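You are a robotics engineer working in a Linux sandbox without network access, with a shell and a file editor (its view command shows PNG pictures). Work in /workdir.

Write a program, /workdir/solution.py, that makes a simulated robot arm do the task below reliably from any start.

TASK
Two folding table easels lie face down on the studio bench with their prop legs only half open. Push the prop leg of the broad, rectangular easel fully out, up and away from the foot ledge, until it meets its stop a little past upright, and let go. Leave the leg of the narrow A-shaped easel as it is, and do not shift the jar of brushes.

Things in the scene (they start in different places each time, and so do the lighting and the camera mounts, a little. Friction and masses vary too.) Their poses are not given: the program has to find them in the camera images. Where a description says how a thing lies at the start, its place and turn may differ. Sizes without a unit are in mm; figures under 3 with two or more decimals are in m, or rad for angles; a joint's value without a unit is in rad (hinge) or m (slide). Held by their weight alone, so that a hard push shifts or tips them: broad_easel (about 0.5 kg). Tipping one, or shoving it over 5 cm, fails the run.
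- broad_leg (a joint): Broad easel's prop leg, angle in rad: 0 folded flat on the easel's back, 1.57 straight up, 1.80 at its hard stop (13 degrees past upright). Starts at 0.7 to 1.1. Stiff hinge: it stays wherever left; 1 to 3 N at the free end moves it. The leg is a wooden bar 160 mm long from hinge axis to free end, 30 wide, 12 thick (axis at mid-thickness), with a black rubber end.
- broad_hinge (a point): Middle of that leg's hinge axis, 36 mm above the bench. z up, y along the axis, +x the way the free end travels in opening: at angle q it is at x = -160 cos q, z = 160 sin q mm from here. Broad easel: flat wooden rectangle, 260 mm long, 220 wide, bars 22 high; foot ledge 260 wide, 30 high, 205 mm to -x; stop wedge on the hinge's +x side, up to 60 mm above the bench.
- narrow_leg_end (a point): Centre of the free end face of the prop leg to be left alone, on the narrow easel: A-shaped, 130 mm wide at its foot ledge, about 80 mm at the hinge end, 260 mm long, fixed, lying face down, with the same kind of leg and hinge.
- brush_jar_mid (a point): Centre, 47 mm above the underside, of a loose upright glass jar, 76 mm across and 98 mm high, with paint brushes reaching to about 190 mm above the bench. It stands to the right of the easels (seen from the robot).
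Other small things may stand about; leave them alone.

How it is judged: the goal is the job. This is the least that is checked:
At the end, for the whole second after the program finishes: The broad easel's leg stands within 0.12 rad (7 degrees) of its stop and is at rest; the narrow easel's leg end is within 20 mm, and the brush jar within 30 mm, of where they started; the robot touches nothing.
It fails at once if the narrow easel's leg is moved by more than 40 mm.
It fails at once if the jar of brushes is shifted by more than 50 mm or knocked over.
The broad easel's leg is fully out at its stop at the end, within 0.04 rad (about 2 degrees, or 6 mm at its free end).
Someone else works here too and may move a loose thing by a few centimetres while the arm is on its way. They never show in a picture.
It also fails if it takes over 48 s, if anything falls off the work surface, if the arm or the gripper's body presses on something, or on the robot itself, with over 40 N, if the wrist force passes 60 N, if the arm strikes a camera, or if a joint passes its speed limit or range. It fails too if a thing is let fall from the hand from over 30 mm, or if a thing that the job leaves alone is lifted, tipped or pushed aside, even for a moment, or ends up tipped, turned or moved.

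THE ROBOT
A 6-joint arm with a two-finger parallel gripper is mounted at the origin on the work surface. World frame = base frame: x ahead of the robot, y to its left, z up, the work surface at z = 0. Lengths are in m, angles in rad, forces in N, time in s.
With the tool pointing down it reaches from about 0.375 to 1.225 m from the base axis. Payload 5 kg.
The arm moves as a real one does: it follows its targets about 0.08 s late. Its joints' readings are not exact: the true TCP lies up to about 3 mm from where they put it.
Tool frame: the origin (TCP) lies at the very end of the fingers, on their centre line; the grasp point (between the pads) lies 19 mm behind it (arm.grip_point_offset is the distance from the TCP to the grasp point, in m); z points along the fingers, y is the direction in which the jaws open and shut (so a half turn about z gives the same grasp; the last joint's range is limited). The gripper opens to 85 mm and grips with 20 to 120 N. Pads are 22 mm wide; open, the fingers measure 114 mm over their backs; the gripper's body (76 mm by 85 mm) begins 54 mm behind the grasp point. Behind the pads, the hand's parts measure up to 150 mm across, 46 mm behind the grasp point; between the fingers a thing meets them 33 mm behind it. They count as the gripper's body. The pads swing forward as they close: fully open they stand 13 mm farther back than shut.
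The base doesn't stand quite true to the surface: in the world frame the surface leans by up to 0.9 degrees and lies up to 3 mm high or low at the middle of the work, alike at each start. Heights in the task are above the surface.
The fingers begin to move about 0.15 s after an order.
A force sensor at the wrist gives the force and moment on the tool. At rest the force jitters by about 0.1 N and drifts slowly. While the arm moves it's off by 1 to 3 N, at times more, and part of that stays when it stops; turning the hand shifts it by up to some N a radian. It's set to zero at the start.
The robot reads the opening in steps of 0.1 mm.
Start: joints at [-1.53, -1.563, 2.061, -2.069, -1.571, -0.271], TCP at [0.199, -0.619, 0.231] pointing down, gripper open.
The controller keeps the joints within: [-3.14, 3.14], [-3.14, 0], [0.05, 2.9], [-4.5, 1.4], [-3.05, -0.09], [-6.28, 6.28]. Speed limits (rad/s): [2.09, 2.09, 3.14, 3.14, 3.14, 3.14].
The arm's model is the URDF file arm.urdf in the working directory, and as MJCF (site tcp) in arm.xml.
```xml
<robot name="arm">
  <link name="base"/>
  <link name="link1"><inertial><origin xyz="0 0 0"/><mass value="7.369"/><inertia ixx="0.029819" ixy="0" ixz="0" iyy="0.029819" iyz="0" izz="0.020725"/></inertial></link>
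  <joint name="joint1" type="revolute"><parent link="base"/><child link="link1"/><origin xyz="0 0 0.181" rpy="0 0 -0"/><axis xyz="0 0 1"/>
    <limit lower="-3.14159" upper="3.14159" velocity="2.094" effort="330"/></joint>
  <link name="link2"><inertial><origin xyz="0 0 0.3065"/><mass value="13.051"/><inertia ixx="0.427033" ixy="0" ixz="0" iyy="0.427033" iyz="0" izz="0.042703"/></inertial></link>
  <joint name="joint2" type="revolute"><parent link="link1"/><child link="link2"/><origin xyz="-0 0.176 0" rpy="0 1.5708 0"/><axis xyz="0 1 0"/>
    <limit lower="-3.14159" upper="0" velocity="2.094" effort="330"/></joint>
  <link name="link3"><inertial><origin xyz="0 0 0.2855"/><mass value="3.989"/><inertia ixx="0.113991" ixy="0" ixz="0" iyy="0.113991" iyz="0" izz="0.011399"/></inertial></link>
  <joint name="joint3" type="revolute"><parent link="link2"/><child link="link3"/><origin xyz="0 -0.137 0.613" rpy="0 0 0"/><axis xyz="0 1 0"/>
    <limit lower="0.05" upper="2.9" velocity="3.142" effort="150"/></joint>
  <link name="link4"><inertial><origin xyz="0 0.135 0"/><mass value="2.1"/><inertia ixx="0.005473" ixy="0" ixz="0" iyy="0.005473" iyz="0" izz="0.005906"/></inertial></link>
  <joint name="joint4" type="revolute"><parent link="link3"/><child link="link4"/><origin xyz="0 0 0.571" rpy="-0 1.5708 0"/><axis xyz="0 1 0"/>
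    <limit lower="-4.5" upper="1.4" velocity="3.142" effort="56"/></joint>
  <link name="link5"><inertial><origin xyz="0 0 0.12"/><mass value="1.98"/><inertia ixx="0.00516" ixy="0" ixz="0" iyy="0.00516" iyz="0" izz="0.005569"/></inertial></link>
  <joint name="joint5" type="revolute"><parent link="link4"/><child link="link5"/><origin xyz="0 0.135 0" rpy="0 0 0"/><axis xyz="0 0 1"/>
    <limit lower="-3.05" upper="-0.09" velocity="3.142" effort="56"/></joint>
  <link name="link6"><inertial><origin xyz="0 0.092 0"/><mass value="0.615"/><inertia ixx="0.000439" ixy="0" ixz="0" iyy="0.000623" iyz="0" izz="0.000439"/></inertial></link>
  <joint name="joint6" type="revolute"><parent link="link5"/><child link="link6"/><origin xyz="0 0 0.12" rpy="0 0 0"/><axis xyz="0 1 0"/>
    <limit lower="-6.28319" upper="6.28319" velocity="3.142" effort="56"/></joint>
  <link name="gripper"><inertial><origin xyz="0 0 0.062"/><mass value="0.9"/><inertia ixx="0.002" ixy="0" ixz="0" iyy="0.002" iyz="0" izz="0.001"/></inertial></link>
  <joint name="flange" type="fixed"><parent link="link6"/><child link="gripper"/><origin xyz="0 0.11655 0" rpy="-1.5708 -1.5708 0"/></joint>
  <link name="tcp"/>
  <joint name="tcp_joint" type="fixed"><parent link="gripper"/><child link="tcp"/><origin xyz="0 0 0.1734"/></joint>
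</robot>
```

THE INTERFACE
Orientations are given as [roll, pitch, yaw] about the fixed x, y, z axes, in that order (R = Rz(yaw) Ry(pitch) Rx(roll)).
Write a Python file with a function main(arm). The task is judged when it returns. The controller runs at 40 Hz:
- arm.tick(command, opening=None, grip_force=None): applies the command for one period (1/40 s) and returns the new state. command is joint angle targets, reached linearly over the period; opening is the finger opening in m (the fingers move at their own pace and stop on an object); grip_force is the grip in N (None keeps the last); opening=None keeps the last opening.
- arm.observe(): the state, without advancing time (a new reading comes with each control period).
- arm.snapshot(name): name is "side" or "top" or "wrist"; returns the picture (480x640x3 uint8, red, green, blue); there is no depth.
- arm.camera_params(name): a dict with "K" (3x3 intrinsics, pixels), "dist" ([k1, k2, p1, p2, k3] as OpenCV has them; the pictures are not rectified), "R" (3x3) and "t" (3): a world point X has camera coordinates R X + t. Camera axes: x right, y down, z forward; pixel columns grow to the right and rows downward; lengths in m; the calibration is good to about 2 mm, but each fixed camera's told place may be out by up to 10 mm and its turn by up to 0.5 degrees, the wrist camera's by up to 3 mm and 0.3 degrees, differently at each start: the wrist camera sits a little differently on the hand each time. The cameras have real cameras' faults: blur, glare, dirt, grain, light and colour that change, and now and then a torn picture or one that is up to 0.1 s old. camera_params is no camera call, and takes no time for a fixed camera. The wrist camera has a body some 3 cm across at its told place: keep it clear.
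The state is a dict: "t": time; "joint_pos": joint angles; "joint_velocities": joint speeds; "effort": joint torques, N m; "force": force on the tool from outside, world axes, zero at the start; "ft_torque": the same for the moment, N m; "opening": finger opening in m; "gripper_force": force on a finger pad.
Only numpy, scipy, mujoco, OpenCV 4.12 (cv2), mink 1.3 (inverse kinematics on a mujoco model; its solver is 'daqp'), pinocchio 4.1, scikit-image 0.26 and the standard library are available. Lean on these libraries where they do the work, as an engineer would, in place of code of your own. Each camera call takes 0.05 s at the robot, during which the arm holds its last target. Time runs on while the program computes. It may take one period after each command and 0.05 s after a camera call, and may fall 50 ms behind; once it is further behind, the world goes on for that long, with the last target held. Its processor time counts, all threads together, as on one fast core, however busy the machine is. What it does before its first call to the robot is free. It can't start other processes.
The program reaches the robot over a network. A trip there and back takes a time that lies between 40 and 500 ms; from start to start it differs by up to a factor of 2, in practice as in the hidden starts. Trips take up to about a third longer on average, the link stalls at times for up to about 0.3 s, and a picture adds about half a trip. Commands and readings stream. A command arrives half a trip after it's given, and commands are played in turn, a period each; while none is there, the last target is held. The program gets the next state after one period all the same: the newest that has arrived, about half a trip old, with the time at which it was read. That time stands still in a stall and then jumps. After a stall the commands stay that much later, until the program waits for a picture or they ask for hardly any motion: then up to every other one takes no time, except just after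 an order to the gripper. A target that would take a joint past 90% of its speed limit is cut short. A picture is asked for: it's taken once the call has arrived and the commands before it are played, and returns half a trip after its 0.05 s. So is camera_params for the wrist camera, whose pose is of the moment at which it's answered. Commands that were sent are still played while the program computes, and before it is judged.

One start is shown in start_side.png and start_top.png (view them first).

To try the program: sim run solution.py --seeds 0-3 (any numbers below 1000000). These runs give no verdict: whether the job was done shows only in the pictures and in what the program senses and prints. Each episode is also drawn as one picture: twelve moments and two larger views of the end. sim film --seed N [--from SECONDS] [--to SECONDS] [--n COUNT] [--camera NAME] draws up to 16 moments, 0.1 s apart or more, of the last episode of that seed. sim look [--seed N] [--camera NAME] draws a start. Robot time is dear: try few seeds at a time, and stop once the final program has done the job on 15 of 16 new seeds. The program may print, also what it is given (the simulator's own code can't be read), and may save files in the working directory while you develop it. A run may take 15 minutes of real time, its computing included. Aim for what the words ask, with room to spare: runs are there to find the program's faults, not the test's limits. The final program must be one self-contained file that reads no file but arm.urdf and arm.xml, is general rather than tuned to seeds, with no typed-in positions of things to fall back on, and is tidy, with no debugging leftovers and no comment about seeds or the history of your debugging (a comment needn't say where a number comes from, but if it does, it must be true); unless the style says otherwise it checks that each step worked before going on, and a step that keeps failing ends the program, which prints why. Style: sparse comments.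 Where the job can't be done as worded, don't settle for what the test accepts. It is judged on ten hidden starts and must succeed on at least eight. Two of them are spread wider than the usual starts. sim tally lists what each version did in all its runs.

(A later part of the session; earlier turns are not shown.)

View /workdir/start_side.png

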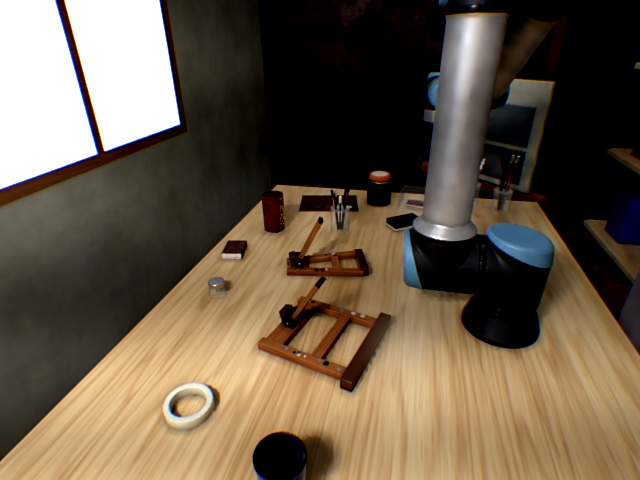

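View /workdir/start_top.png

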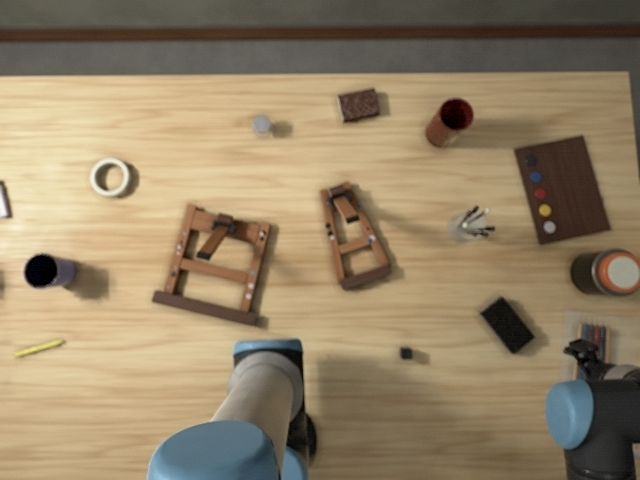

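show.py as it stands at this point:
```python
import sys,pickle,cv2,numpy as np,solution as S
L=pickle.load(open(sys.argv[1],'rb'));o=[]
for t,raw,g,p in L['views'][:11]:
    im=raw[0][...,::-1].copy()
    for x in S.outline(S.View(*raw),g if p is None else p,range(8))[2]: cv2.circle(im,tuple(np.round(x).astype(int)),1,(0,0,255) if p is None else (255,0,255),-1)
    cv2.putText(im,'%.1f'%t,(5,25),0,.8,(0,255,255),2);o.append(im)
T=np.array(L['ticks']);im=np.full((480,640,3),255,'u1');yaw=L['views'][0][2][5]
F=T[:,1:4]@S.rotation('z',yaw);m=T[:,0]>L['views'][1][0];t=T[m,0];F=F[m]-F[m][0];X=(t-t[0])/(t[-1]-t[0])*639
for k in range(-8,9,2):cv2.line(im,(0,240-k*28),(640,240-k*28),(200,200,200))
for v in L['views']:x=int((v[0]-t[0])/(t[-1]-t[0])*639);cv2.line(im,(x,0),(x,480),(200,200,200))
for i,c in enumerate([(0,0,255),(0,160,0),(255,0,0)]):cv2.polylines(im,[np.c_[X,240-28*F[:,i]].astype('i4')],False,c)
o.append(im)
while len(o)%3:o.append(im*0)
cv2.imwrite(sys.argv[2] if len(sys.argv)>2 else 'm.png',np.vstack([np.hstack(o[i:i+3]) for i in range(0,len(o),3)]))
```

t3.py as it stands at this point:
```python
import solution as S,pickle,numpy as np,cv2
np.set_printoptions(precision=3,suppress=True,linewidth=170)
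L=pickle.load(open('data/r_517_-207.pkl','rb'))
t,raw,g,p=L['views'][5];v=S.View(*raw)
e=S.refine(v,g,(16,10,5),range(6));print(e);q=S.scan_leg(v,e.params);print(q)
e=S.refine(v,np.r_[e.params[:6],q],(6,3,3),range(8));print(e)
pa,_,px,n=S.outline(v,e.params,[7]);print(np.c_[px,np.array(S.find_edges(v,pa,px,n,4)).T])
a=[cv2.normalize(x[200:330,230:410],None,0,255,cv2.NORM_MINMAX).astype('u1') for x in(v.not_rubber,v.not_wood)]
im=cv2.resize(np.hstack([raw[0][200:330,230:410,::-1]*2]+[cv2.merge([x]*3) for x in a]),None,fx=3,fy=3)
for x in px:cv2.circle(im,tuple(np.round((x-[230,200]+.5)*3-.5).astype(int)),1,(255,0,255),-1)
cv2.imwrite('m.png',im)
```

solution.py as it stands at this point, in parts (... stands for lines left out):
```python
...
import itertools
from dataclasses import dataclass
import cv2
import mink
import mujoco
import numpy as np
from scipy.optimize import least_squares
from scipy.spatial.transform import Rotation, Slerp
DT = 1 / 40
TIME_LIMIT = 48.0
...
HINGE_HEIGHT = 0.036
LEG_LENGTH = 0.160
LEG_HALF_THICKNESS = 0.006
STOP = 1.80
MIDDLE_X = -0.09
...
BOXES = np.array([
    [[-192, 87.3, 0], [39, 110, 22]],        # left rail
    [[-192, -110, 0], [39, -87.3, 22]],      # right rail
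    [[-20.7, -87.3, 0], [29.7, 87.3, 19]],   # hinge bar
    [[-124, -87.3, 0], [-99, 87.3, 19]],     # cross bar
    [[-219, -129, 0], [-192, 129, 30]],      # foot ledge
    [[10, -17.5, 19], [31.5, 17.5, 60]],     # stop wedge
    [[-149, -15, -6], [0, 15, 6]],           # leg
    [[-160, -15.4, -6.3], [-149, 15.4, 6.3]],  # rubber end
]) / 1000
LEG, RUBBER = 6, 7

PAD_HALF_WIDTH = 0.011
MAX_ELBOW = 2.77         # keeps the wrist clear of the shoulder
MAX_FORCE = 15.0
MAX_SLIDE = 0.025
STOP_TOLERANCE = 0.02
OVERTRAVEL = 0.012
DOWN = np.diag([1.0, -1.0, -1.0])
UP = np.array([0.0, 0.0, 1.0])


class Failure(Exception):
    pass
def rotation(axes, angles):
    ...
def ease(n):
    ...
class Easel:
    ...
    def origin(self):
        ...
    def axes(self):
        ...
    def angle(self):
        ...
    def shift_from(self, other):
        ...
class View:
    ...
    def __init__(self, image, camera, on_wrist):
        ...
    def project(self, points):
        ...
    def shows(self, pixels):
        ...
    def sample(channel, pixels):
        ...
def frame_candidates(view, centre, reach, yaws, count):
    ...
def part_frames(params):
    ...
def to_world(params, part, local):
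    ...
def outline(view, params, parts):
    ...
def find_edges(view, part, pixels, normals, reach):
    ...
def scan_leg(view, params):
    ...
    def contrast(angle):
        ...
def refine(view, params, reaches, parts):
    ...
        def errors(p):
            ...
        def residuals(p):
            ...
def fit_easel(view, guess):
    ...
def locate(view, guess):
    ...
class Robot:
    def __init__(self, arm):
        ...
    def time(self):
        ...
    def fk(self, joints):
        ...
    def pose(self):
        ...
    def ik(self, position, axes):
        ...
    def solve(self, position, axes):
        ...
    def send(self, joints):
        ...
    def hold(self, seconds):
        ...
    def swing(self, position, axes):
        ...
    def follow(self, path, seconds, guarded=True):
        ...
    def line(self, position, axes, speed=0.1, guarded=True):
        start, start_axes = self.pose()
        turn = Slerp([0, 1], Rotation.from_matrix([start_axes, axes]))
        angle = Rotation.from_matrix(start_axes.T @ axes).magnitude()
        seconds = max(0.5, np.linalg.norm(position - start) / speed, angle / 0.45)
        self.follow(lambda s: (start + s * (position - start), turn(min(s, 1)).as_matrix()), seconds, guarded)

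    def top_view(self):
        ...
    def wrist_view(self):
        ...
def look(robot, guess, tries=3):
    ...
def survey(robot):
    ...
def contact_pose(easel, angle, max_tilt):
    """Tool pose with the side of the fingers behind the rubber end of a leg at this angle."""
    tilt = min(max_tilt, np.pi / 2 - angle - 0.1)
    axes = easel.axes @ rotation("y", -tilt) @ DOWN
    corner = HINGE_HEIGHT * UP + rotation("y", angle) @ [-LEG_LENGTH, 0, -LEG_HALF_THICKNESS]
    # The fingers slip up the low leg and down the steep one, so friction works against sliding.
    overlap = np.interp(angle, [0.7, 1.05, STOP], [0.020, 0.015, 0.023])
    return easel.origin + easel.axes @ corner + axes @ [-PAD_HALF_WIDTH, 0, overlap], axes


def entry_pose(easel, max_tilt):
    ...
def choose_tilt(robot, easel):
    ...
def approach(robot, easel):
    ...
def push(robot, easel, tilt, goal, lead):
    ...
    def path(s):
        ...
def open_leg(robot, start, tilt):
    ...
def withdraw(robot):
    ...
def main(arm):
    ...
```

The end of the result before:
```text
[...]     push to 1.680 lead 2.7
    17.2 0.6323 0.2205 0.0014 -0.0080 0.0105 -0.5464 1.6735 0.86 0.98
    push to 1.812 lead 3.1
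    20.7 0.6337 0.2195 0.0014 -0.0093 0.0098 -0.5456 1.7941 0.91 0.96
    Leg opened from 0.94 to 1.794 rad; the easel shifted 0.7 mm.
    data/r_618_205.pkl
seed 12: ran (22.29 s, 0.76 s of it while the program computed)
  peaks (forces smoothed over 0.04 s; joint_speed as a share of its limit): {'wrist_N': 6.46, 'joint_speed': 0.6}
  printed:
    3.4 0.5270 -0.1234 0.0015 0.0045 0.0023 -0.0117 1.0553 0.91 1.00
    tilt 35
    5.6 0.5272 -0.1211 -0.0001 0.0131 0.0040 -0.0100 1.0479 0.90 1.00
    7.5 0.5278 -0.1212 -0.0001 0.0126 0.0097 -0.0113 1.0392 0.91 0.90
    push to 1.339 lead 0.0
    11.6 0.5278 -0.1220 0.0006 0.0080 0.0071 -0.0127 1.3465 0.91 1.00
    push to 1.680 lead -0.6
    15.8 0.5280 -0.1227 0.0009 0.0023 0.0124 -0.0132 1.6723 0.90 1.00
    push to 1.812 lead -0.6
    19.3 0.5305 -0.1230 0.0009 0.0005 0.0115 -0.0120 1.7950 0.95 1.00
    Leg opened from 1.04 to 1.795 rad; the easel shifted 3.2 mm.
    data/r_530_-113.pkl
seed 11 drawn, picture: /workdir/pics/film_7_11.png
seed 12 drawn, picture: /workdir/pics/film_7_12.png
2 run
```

```bash
cd /workdir; python show.py data/r_530_-113.pkl
```

View /workdir/m.png

View /workdir/pics/film_7_12.png

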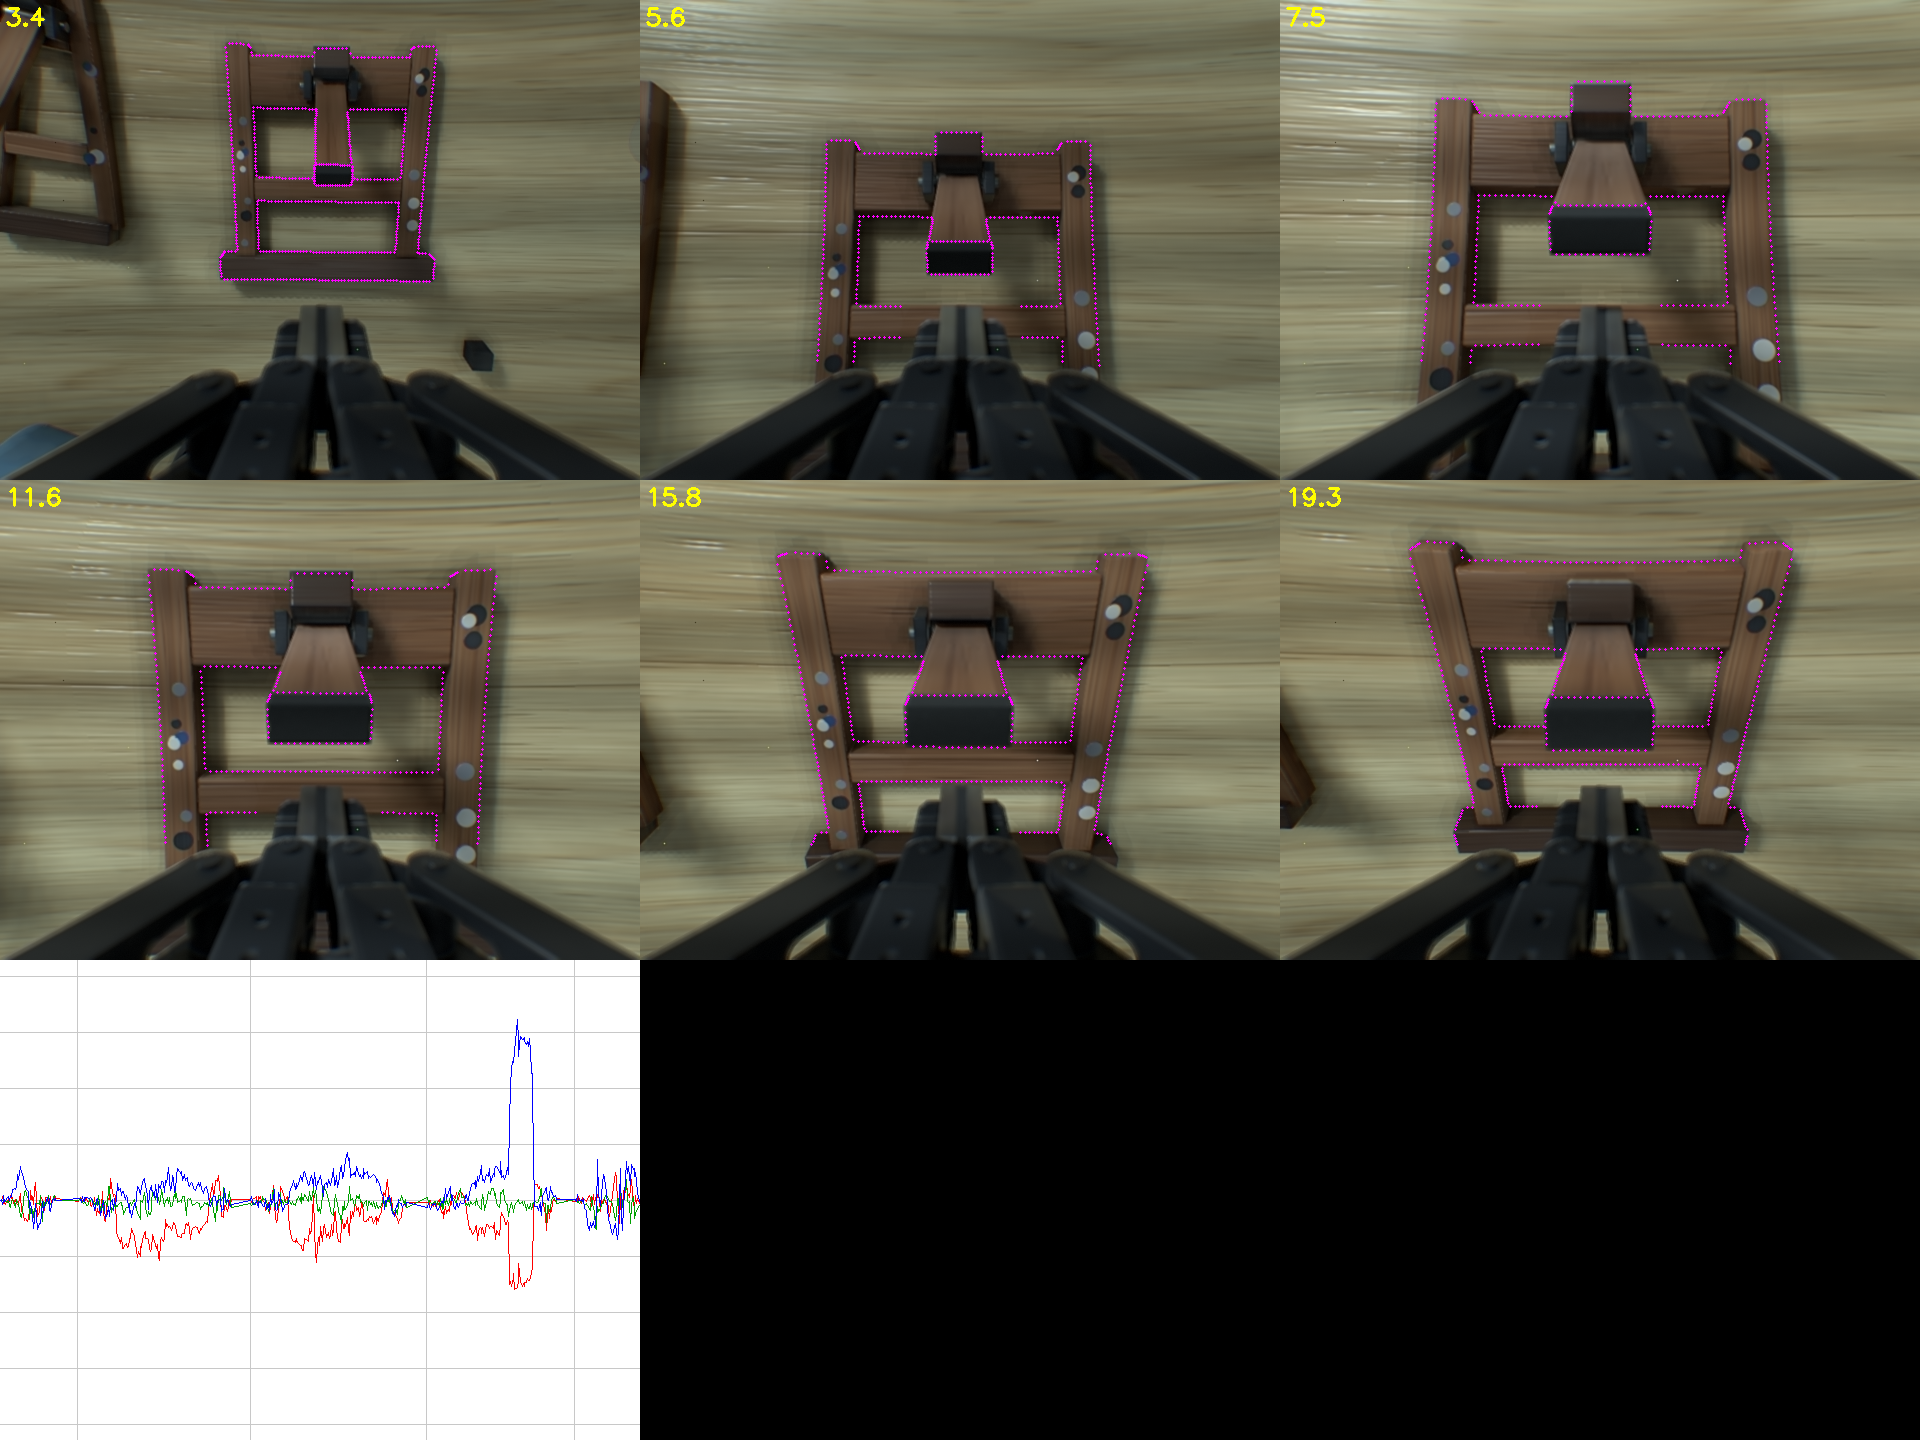

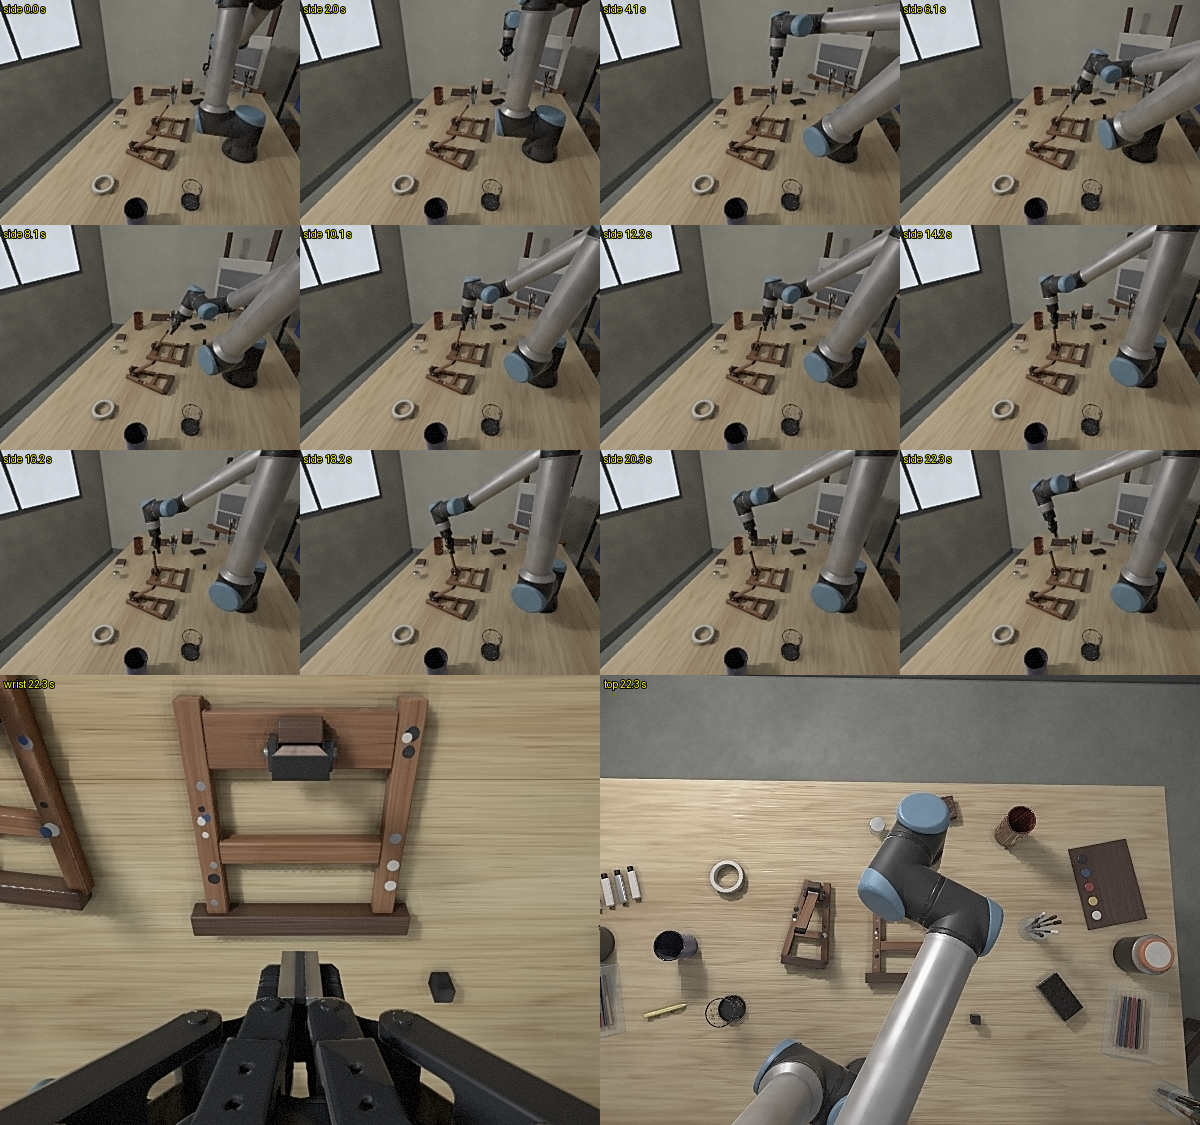

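```bash
cd /workdir; python - <<'E'
s=open('solution.py').read()
def rep(a,b):
    global s
    assert a in s,a
    s=s.replace(a,b)
rep("""    # The fingers slip up the low leg and down the steep one, so friction works against sliding.
    overlap = np.interp(angle, [0.7, 1.05, STOP], [0.020, 0.015, 0.023])""","""    # The fingers slip up the low leg and down the steep one, so that friction helps to keep
    # the easel in place. At the stop they move level, so as not to wedge it against the bench.
    overlap = np.interp(angle, [0.7, 1.05, STOP - 0.01, STOP + 0.05], [0.020, 0.015, 0.023, 0.021])""")
rep("angle / 0.45","angle / 0.35");rep("MAX_FORCE = 15.0","MAX_FORCE = 20.0");rep("OVERTRAVEL = 0.012","OVERTRAVEL = 0.01")
open('solution.py','w').write(s)
E
cat solution.py hook.py > dbg.py; sim run dbg.py --seeds 2-6
```

```text
seed 2: ran (23.14 s, 0.74 s of it while the program computed)
  peaks (forces smoothed over 0.04 s; joint_speed as a share of its limit): {'wrist_N': 2.75, 'joint_speed': 0.6}
  printed:
    4.3 0.5976 0.0086 0.0018 -0.0095 0.0059 -0.8069 0.9561 0.84 1.00
    tilt 35
    6.4 0.5993 0.0103 -0.0006 -0.0010 0.0049 -0.8085 0.9540 0.84 1.00
    8.2 0.5992 0.0102 -0.0007 -0.0005 0.0083 -0.8082 0.9500 0.88 1.00
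    push to 1.250 lead 0.0
    12.3 0.5986 0.0110 -0.0001 -0.0045 0.0034 -0.8080 1.2443 0.92 1.00
    push to 1.680 lead 2.5
    16.7 0.5978 0.0118 0.0007 -0.0099 0.0077 -0.8048 1.6807 0.88 0.98
    push to 1.810 lead 2.9
    20.1 0.5991 0.0103 0.0010 -0.0114 0.0059 -0.8045 1.8023 0.89 1.00
    Leg opened from 0.95 to 1.802 rad; the easel shifted 0.1 mm.
    data/r_610_10.pkl
seed 3: ran (23.47 s, 0.72 s of it while the program computed)
  peaks (forces smoothed over 0.04 s; joint_speed as a share of its limit): {'wrist_N': 4.69, 'joint_speed': 0.6}
  printed:
    3.3 0.6383 -0.2918 -0.0009 -0.0002 0.0082 0.0835 0.7479 0.75 1.00
    tilt 35
    5.8 0.6400 -0.2889 -0.0046 0.0128 0.0075 0.0844 0.7328 0.75 1.00
    7.7 0.6406 -0.2892 -0.0036 0.0127 0.0080 0.0837 0.7364 0.79 1.00
    push to 1.036 lead 0.0
    11.9 0.6392 -0.2896 -0.0033 0.0102 0.0047 0.0839 1.0447 0.81 1.00
    push to 1.680 lead 0.6
    16.9 0.6389 -0.2912 -0.0016 0.0008 0.0132 0.0807 1.6738 0.78 1.00
    push to 1.810 lead 0.8
    20.4 0.6410 -0.2909 -0.0018 0.0008 0.0155 0.0836 1.7879 0.83 1.00
    Leg opened from 0.74 to 1.788 rad; the easel shifted 1.8 mm.
    data/r_641_-299.pkl
seed 4: ran (24.1 s, 0.74 s of it while the program computed)
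  peaks (forces smoothed over 0.04 s; joint_speed as a share of its limit): {'wrist_N': 4.85, 'joint_speed': 0.6}
  printed:
    4.6 0.6444 0.2231 0.0002 -0.0019 0.0020 0.0993 0.9223 0.80 1.00
    tilt 35
    7.0 0.6452 0.2252 -0.0018 0.0053 0.0042 0.0996 0.9162 0.78 1.00
    8.8 0.6458 0.2253 -0.0015 0.0056 0.0070 0.1002 0.9111 0.75 1.00
    push to 1.211 lead 0.0
    12.9 0.6448 0.2251 -0.0013 0.0040 0.0026 0.0991 1.2234 0.80 1.00
    push to 1.680 lead 0.0
    17.5 0.6432 0.2247 -0.0013 -0.0003 0.0134 0.1013 1.6755 0.83 1.00
    push to 1.810 lead 0.4
    21.0 0.6465 0.2249 -0.0012 -0.0012 0.0113 0.1020 1.7918 0.83 1.00
    Leg opened from 0.91 to 1.792 rad; the easel shifted 0.8 mm.
    data/r_639_217.pkl
seed 5: ran (20.39 s, 4.18 s of it while the program computed)
  peaks (forces smoothed over 0.04 s; joint_speed as a share of its limit): {'wrist_N': 4.43, 'joint_speed': 0.6}
  printed:
    3.9 0.6603 -0.1317 -0.0006 -0.0026 0.0026 -0.3480 1.1069 0.76 1.00
    tilt 35
    6.2 None
    7.0 None
    7.7 None
    tilt 35
    9.3 None
    10.2 None
    11.0 None
    tilt 35
    12.6 None
    13.4 None
    14.2 None
    tilt 35
    15.9 None
    16.7 None
    17.5 None
    Stopped: could not line the fingers up behind the leg.
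    data/r_655_-131.pkl
seed 6: ran (24.57 s, 2.61 s of it while the program computed)
  peaks (forces smoothed over 0.04 s; joint_speed as a share of its limit): {'wrist_N': 11.06, 'joint_speed': 0.6}
  printed:
    4.8 None
    5.8 None
    12.0 None
    12.8 None
    19.4 None
    20.3 None
    Stopped: the broad easel was not found.
    data/r_591_155.pkl
seed 2 drawn, picture: /workdir/pics/film_12_2.png
seed 3 drawn, picture: /workdir/pics/film_12_3.png
seed 4 drawn, picture: /workdir/pics/film_12_4.png
seed 5 drawn, picture: /workdir/pics/film_12_5.png
seed 6 drawn, picture: /workdir/pics/film_12_6.png
5 run
```

```bash
cd /workdir; cat > t3.py <<'E'
import solution as S,pickle,numpy as np,cv2
np.set_printoptions(precision=3,suppress=True,linewidth=170)
o=[]
for f,i in(('655_-131',1),('591_155',0),('641_-299',1)):
    L=pickle.load(open(f'data/r_{f}.pkl','rb'))
    t,raw,g,p=L['views'][i];v=S.View(*raw);e=S.Easel(g)
    c=S.frame_candidates(v,e.origin+S.MIDDLE_X*e.axes[:,0],.1,np.radians(np.arange(-180,180,4)),4)[0];print(g,c)
    e=S.refine(v,c.params,(16,10,5),range(6));print(e);q=S.scan_leg(v,e.params);print(q)
    e=S.refine(v,np.r_[e.params[:6],q],(6,3,3),range(8));print(e)
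    pa,_,px,n=S.outline(v,e.params,range(8));off,st=S.find_edges(v,pa,px,n,3)
    im=cv2.resize(raw[0][:380,120:520,::-1],None,fx=2,fy=2)
    for x,a,b in zip(px,off,st):cv2.circle(im,tuple(np.round((x-[120,0]+.5)*2-.5).astype(int)),1,(0,0,255) if b<.04 else (255,0,0) if abs(a)>1.5 else (0,255,0),-1)
    w=cv2.resize(cv2.normalize(v.not_wood[:380,120:520],None,0,255,cv2.NORM_MINMAX).astype('u1'),None,fx=2,fy=2)
    o.append(np.vstack([im,cv2.merge([w]*3)]))
cv2.imwrite('m.png',np.hstack(o))
E
python t3.py
```

View /workdir/m.png

```text
[ 0.66  -0.132 -0.001 -0.003  0.003 -0.348  1.107] Easel(params=array([ 0.66 , -0.132,  0.   ,  0.   ,  0.   , -0.349,  0.9  ]), frame_score=0.0, leg_score=0.0)
Easel(params=array([ 0.661, -0.13 , -0.001,  0.002, -0.003, -0.35 ,  0.9  ]), frame_score=np.float64(0.5665529010238908), leg_score=np.float64(0.0))
1.1124999999999978
Easel(params=array([ 0.661, -0.129, -0.002,  0.005,  0.001, -0.349,  1.104]), frame_score=np.float64(0.6229508196721312), leg_score=np.float64(1.0))
[ 0.591  0.156  0.     0.     0.    -0.209  0.9  ] Easel(params=array([ 0.595,  0.164,  0.   ,  0.   ,  0.   , -0.209,  0.9  ]), frame_score=0.0, leg_score=0.0)
Easel(params=array([ 0.591,  0.166, -0.012, -0.003, -0.008, -0.194,  0.9  ]), frame_score=np.float64(0.2546201232032854), leg_score=np.float64(0.0))
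1.4999999999999964
Easel(params=array([ 0.59 ,  0.171,  0.008,  0.001,  0.004, -0.196,  1.489]), frame_score=np.float64(0.6216216216216216), leg_score=np.float64(0.4523809523809524))
[ 0.638 -0.292 -0.001 -0.     0.008  0.083  0.748] Easel(params=array([ 0.634, -0.289,  0.   ,  0.   ,  0.   ,  0.07 ,  0.9  ]), frame_score=0.0, leg_score=0.0)
Easel(params=array([ 0.64 , -0.289, -0.005,  0.008,  0.008,  0.082,  0.9  ]), frame_score=np.float64(0.7608695652173914), leg_score=np.float64(0.0))
0.7374999999999992
Easel(params=array([ 0.64 , -0.289, -0.005,  0.013,  0.008,  0.084,  0.733]), frame_score=np.float64(0.7571428571428571), leg_score=np.float64(1.0))
```

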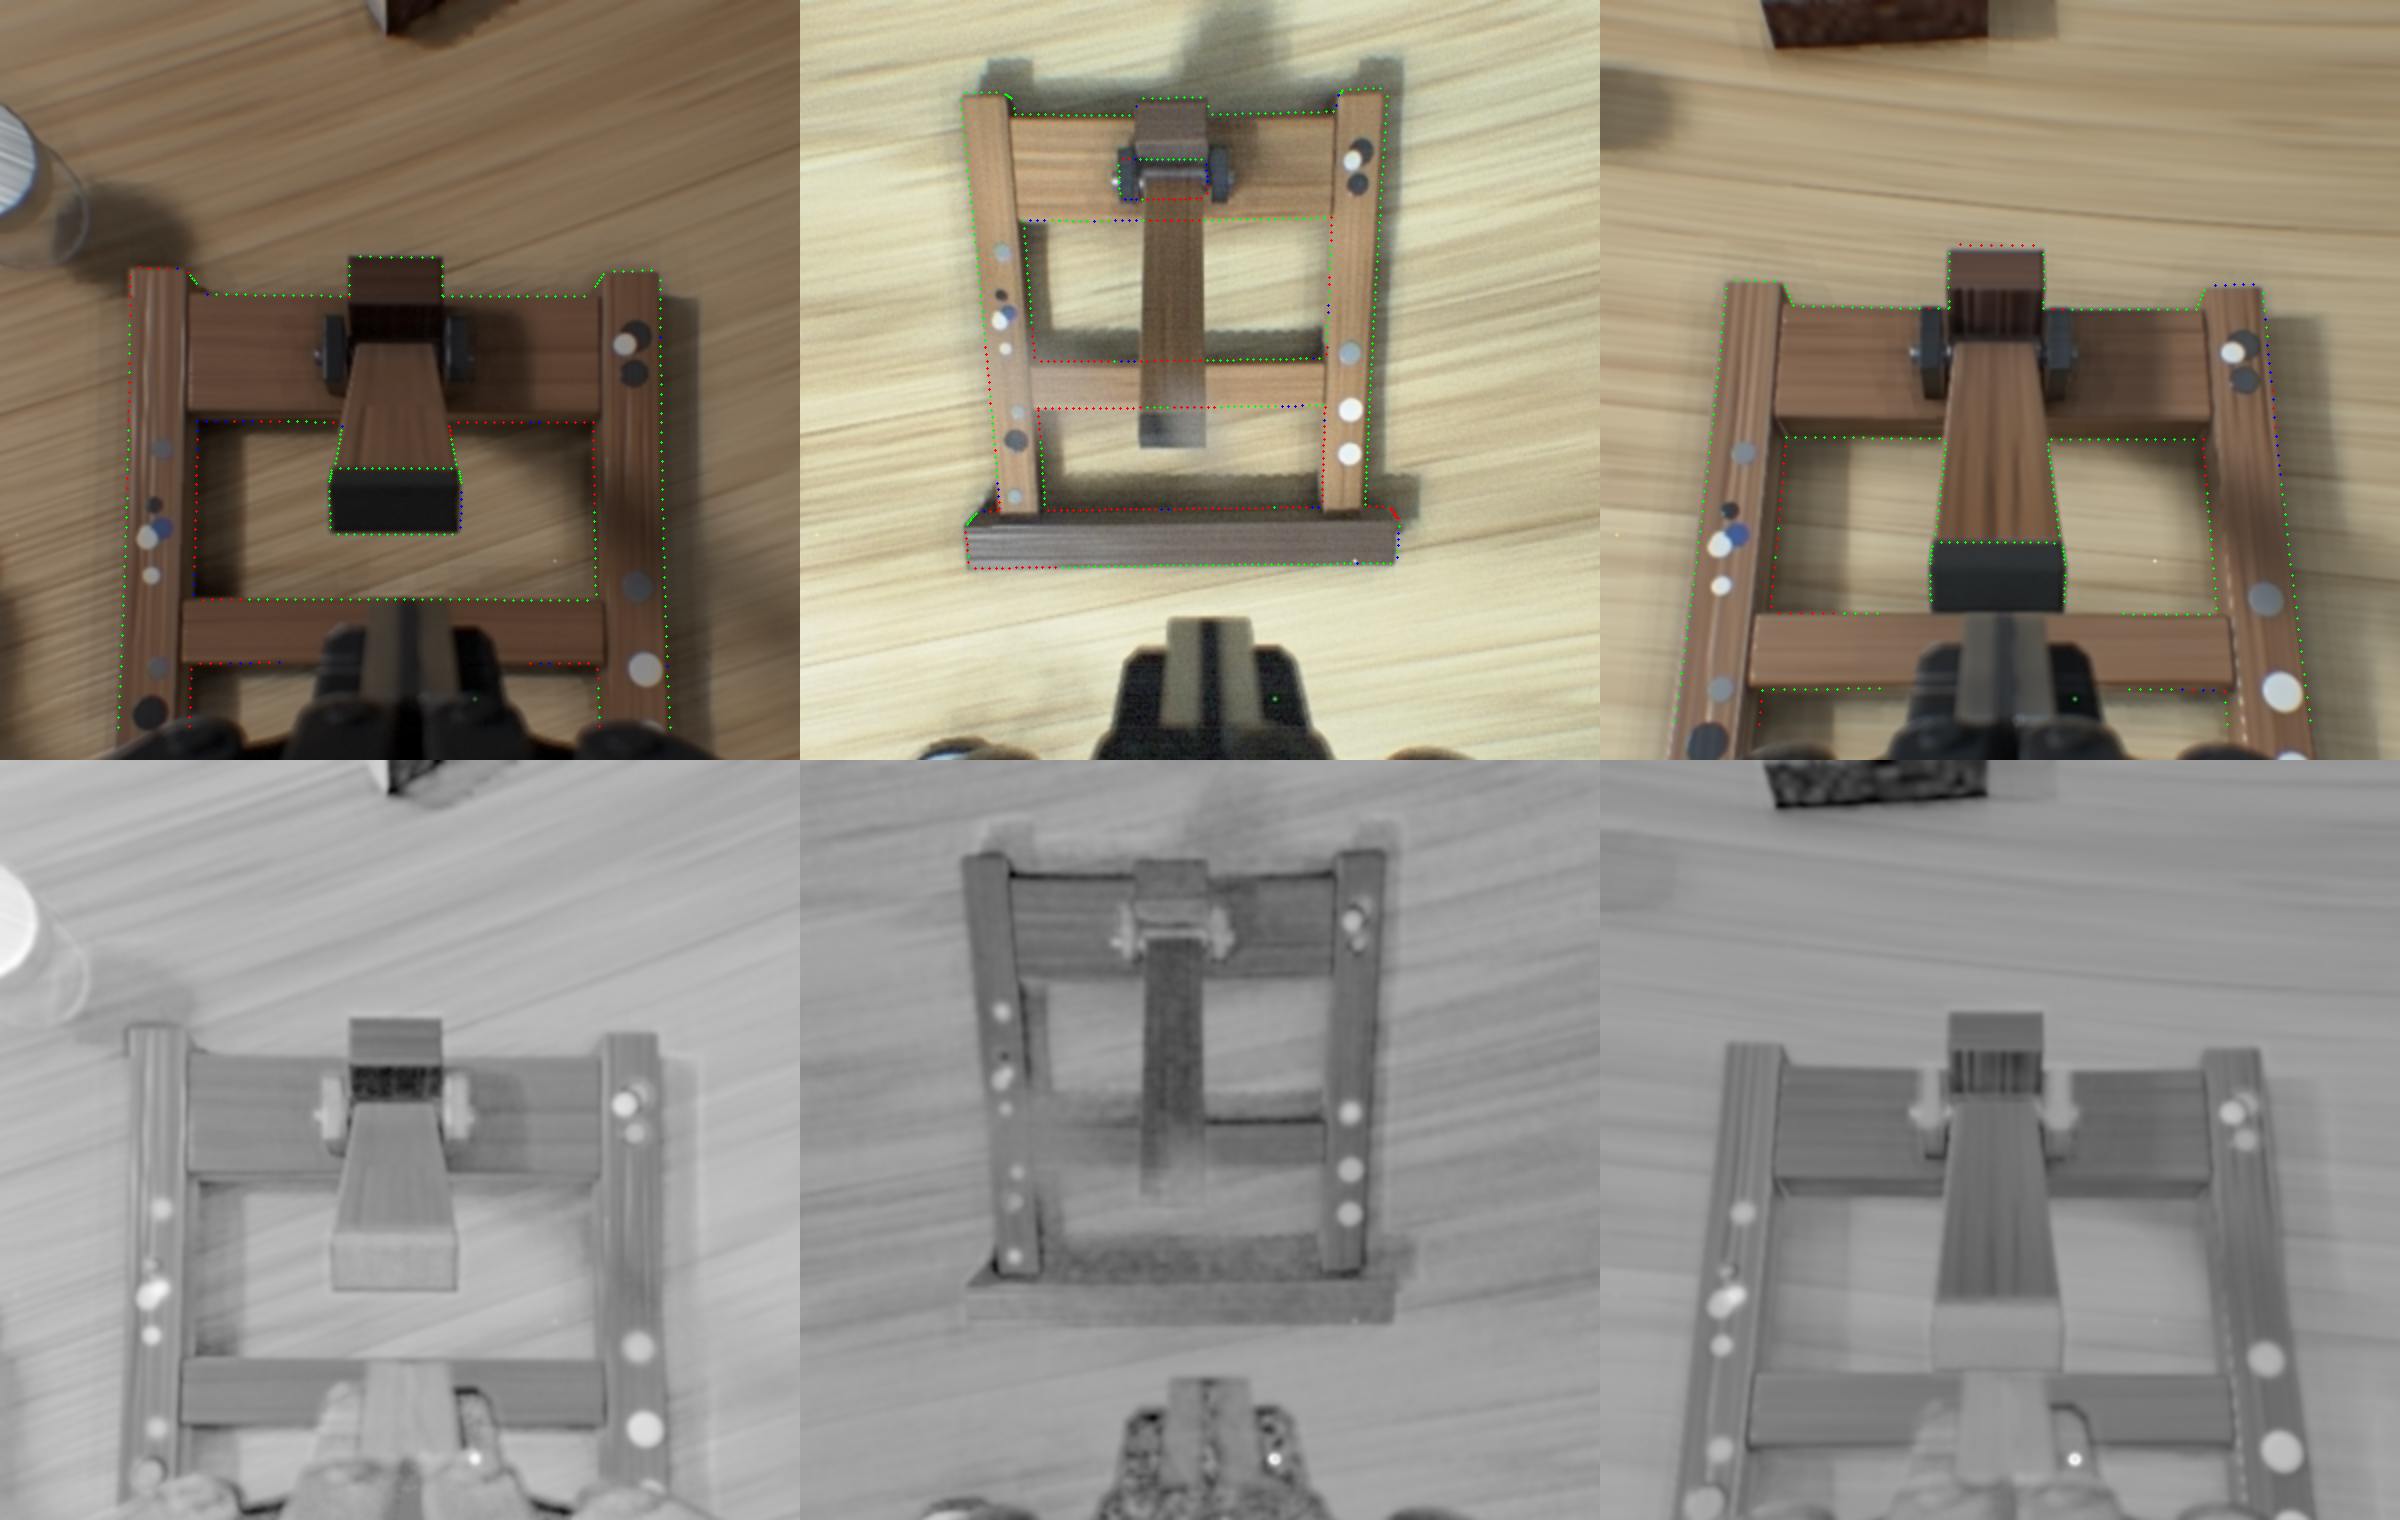

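```bash
cd /workdir; mkdir -p tops; cp pics/look_*.png tops/; for s in $(seq 1 30); do sim look --seed $s --camera wrist >/dev/null; done; python -c "
import cv2,numpy as np
ims=[cv2.resize(cv2.imread(f'pics/look_{i}.png'),(400,300),interpolation=cv2.INTER_AREA) for i in range(1,31)]
cv2.imwrite('m.png',np.vstack([np.hstack(ims[i:i+5]) for i in range(0,30,5)]))"; for s in $(seq 13 60); do sim look --seed $s --camera top >/dev/null; cp pics/look_$s.png tops/; done
```

View /workdir/m.png

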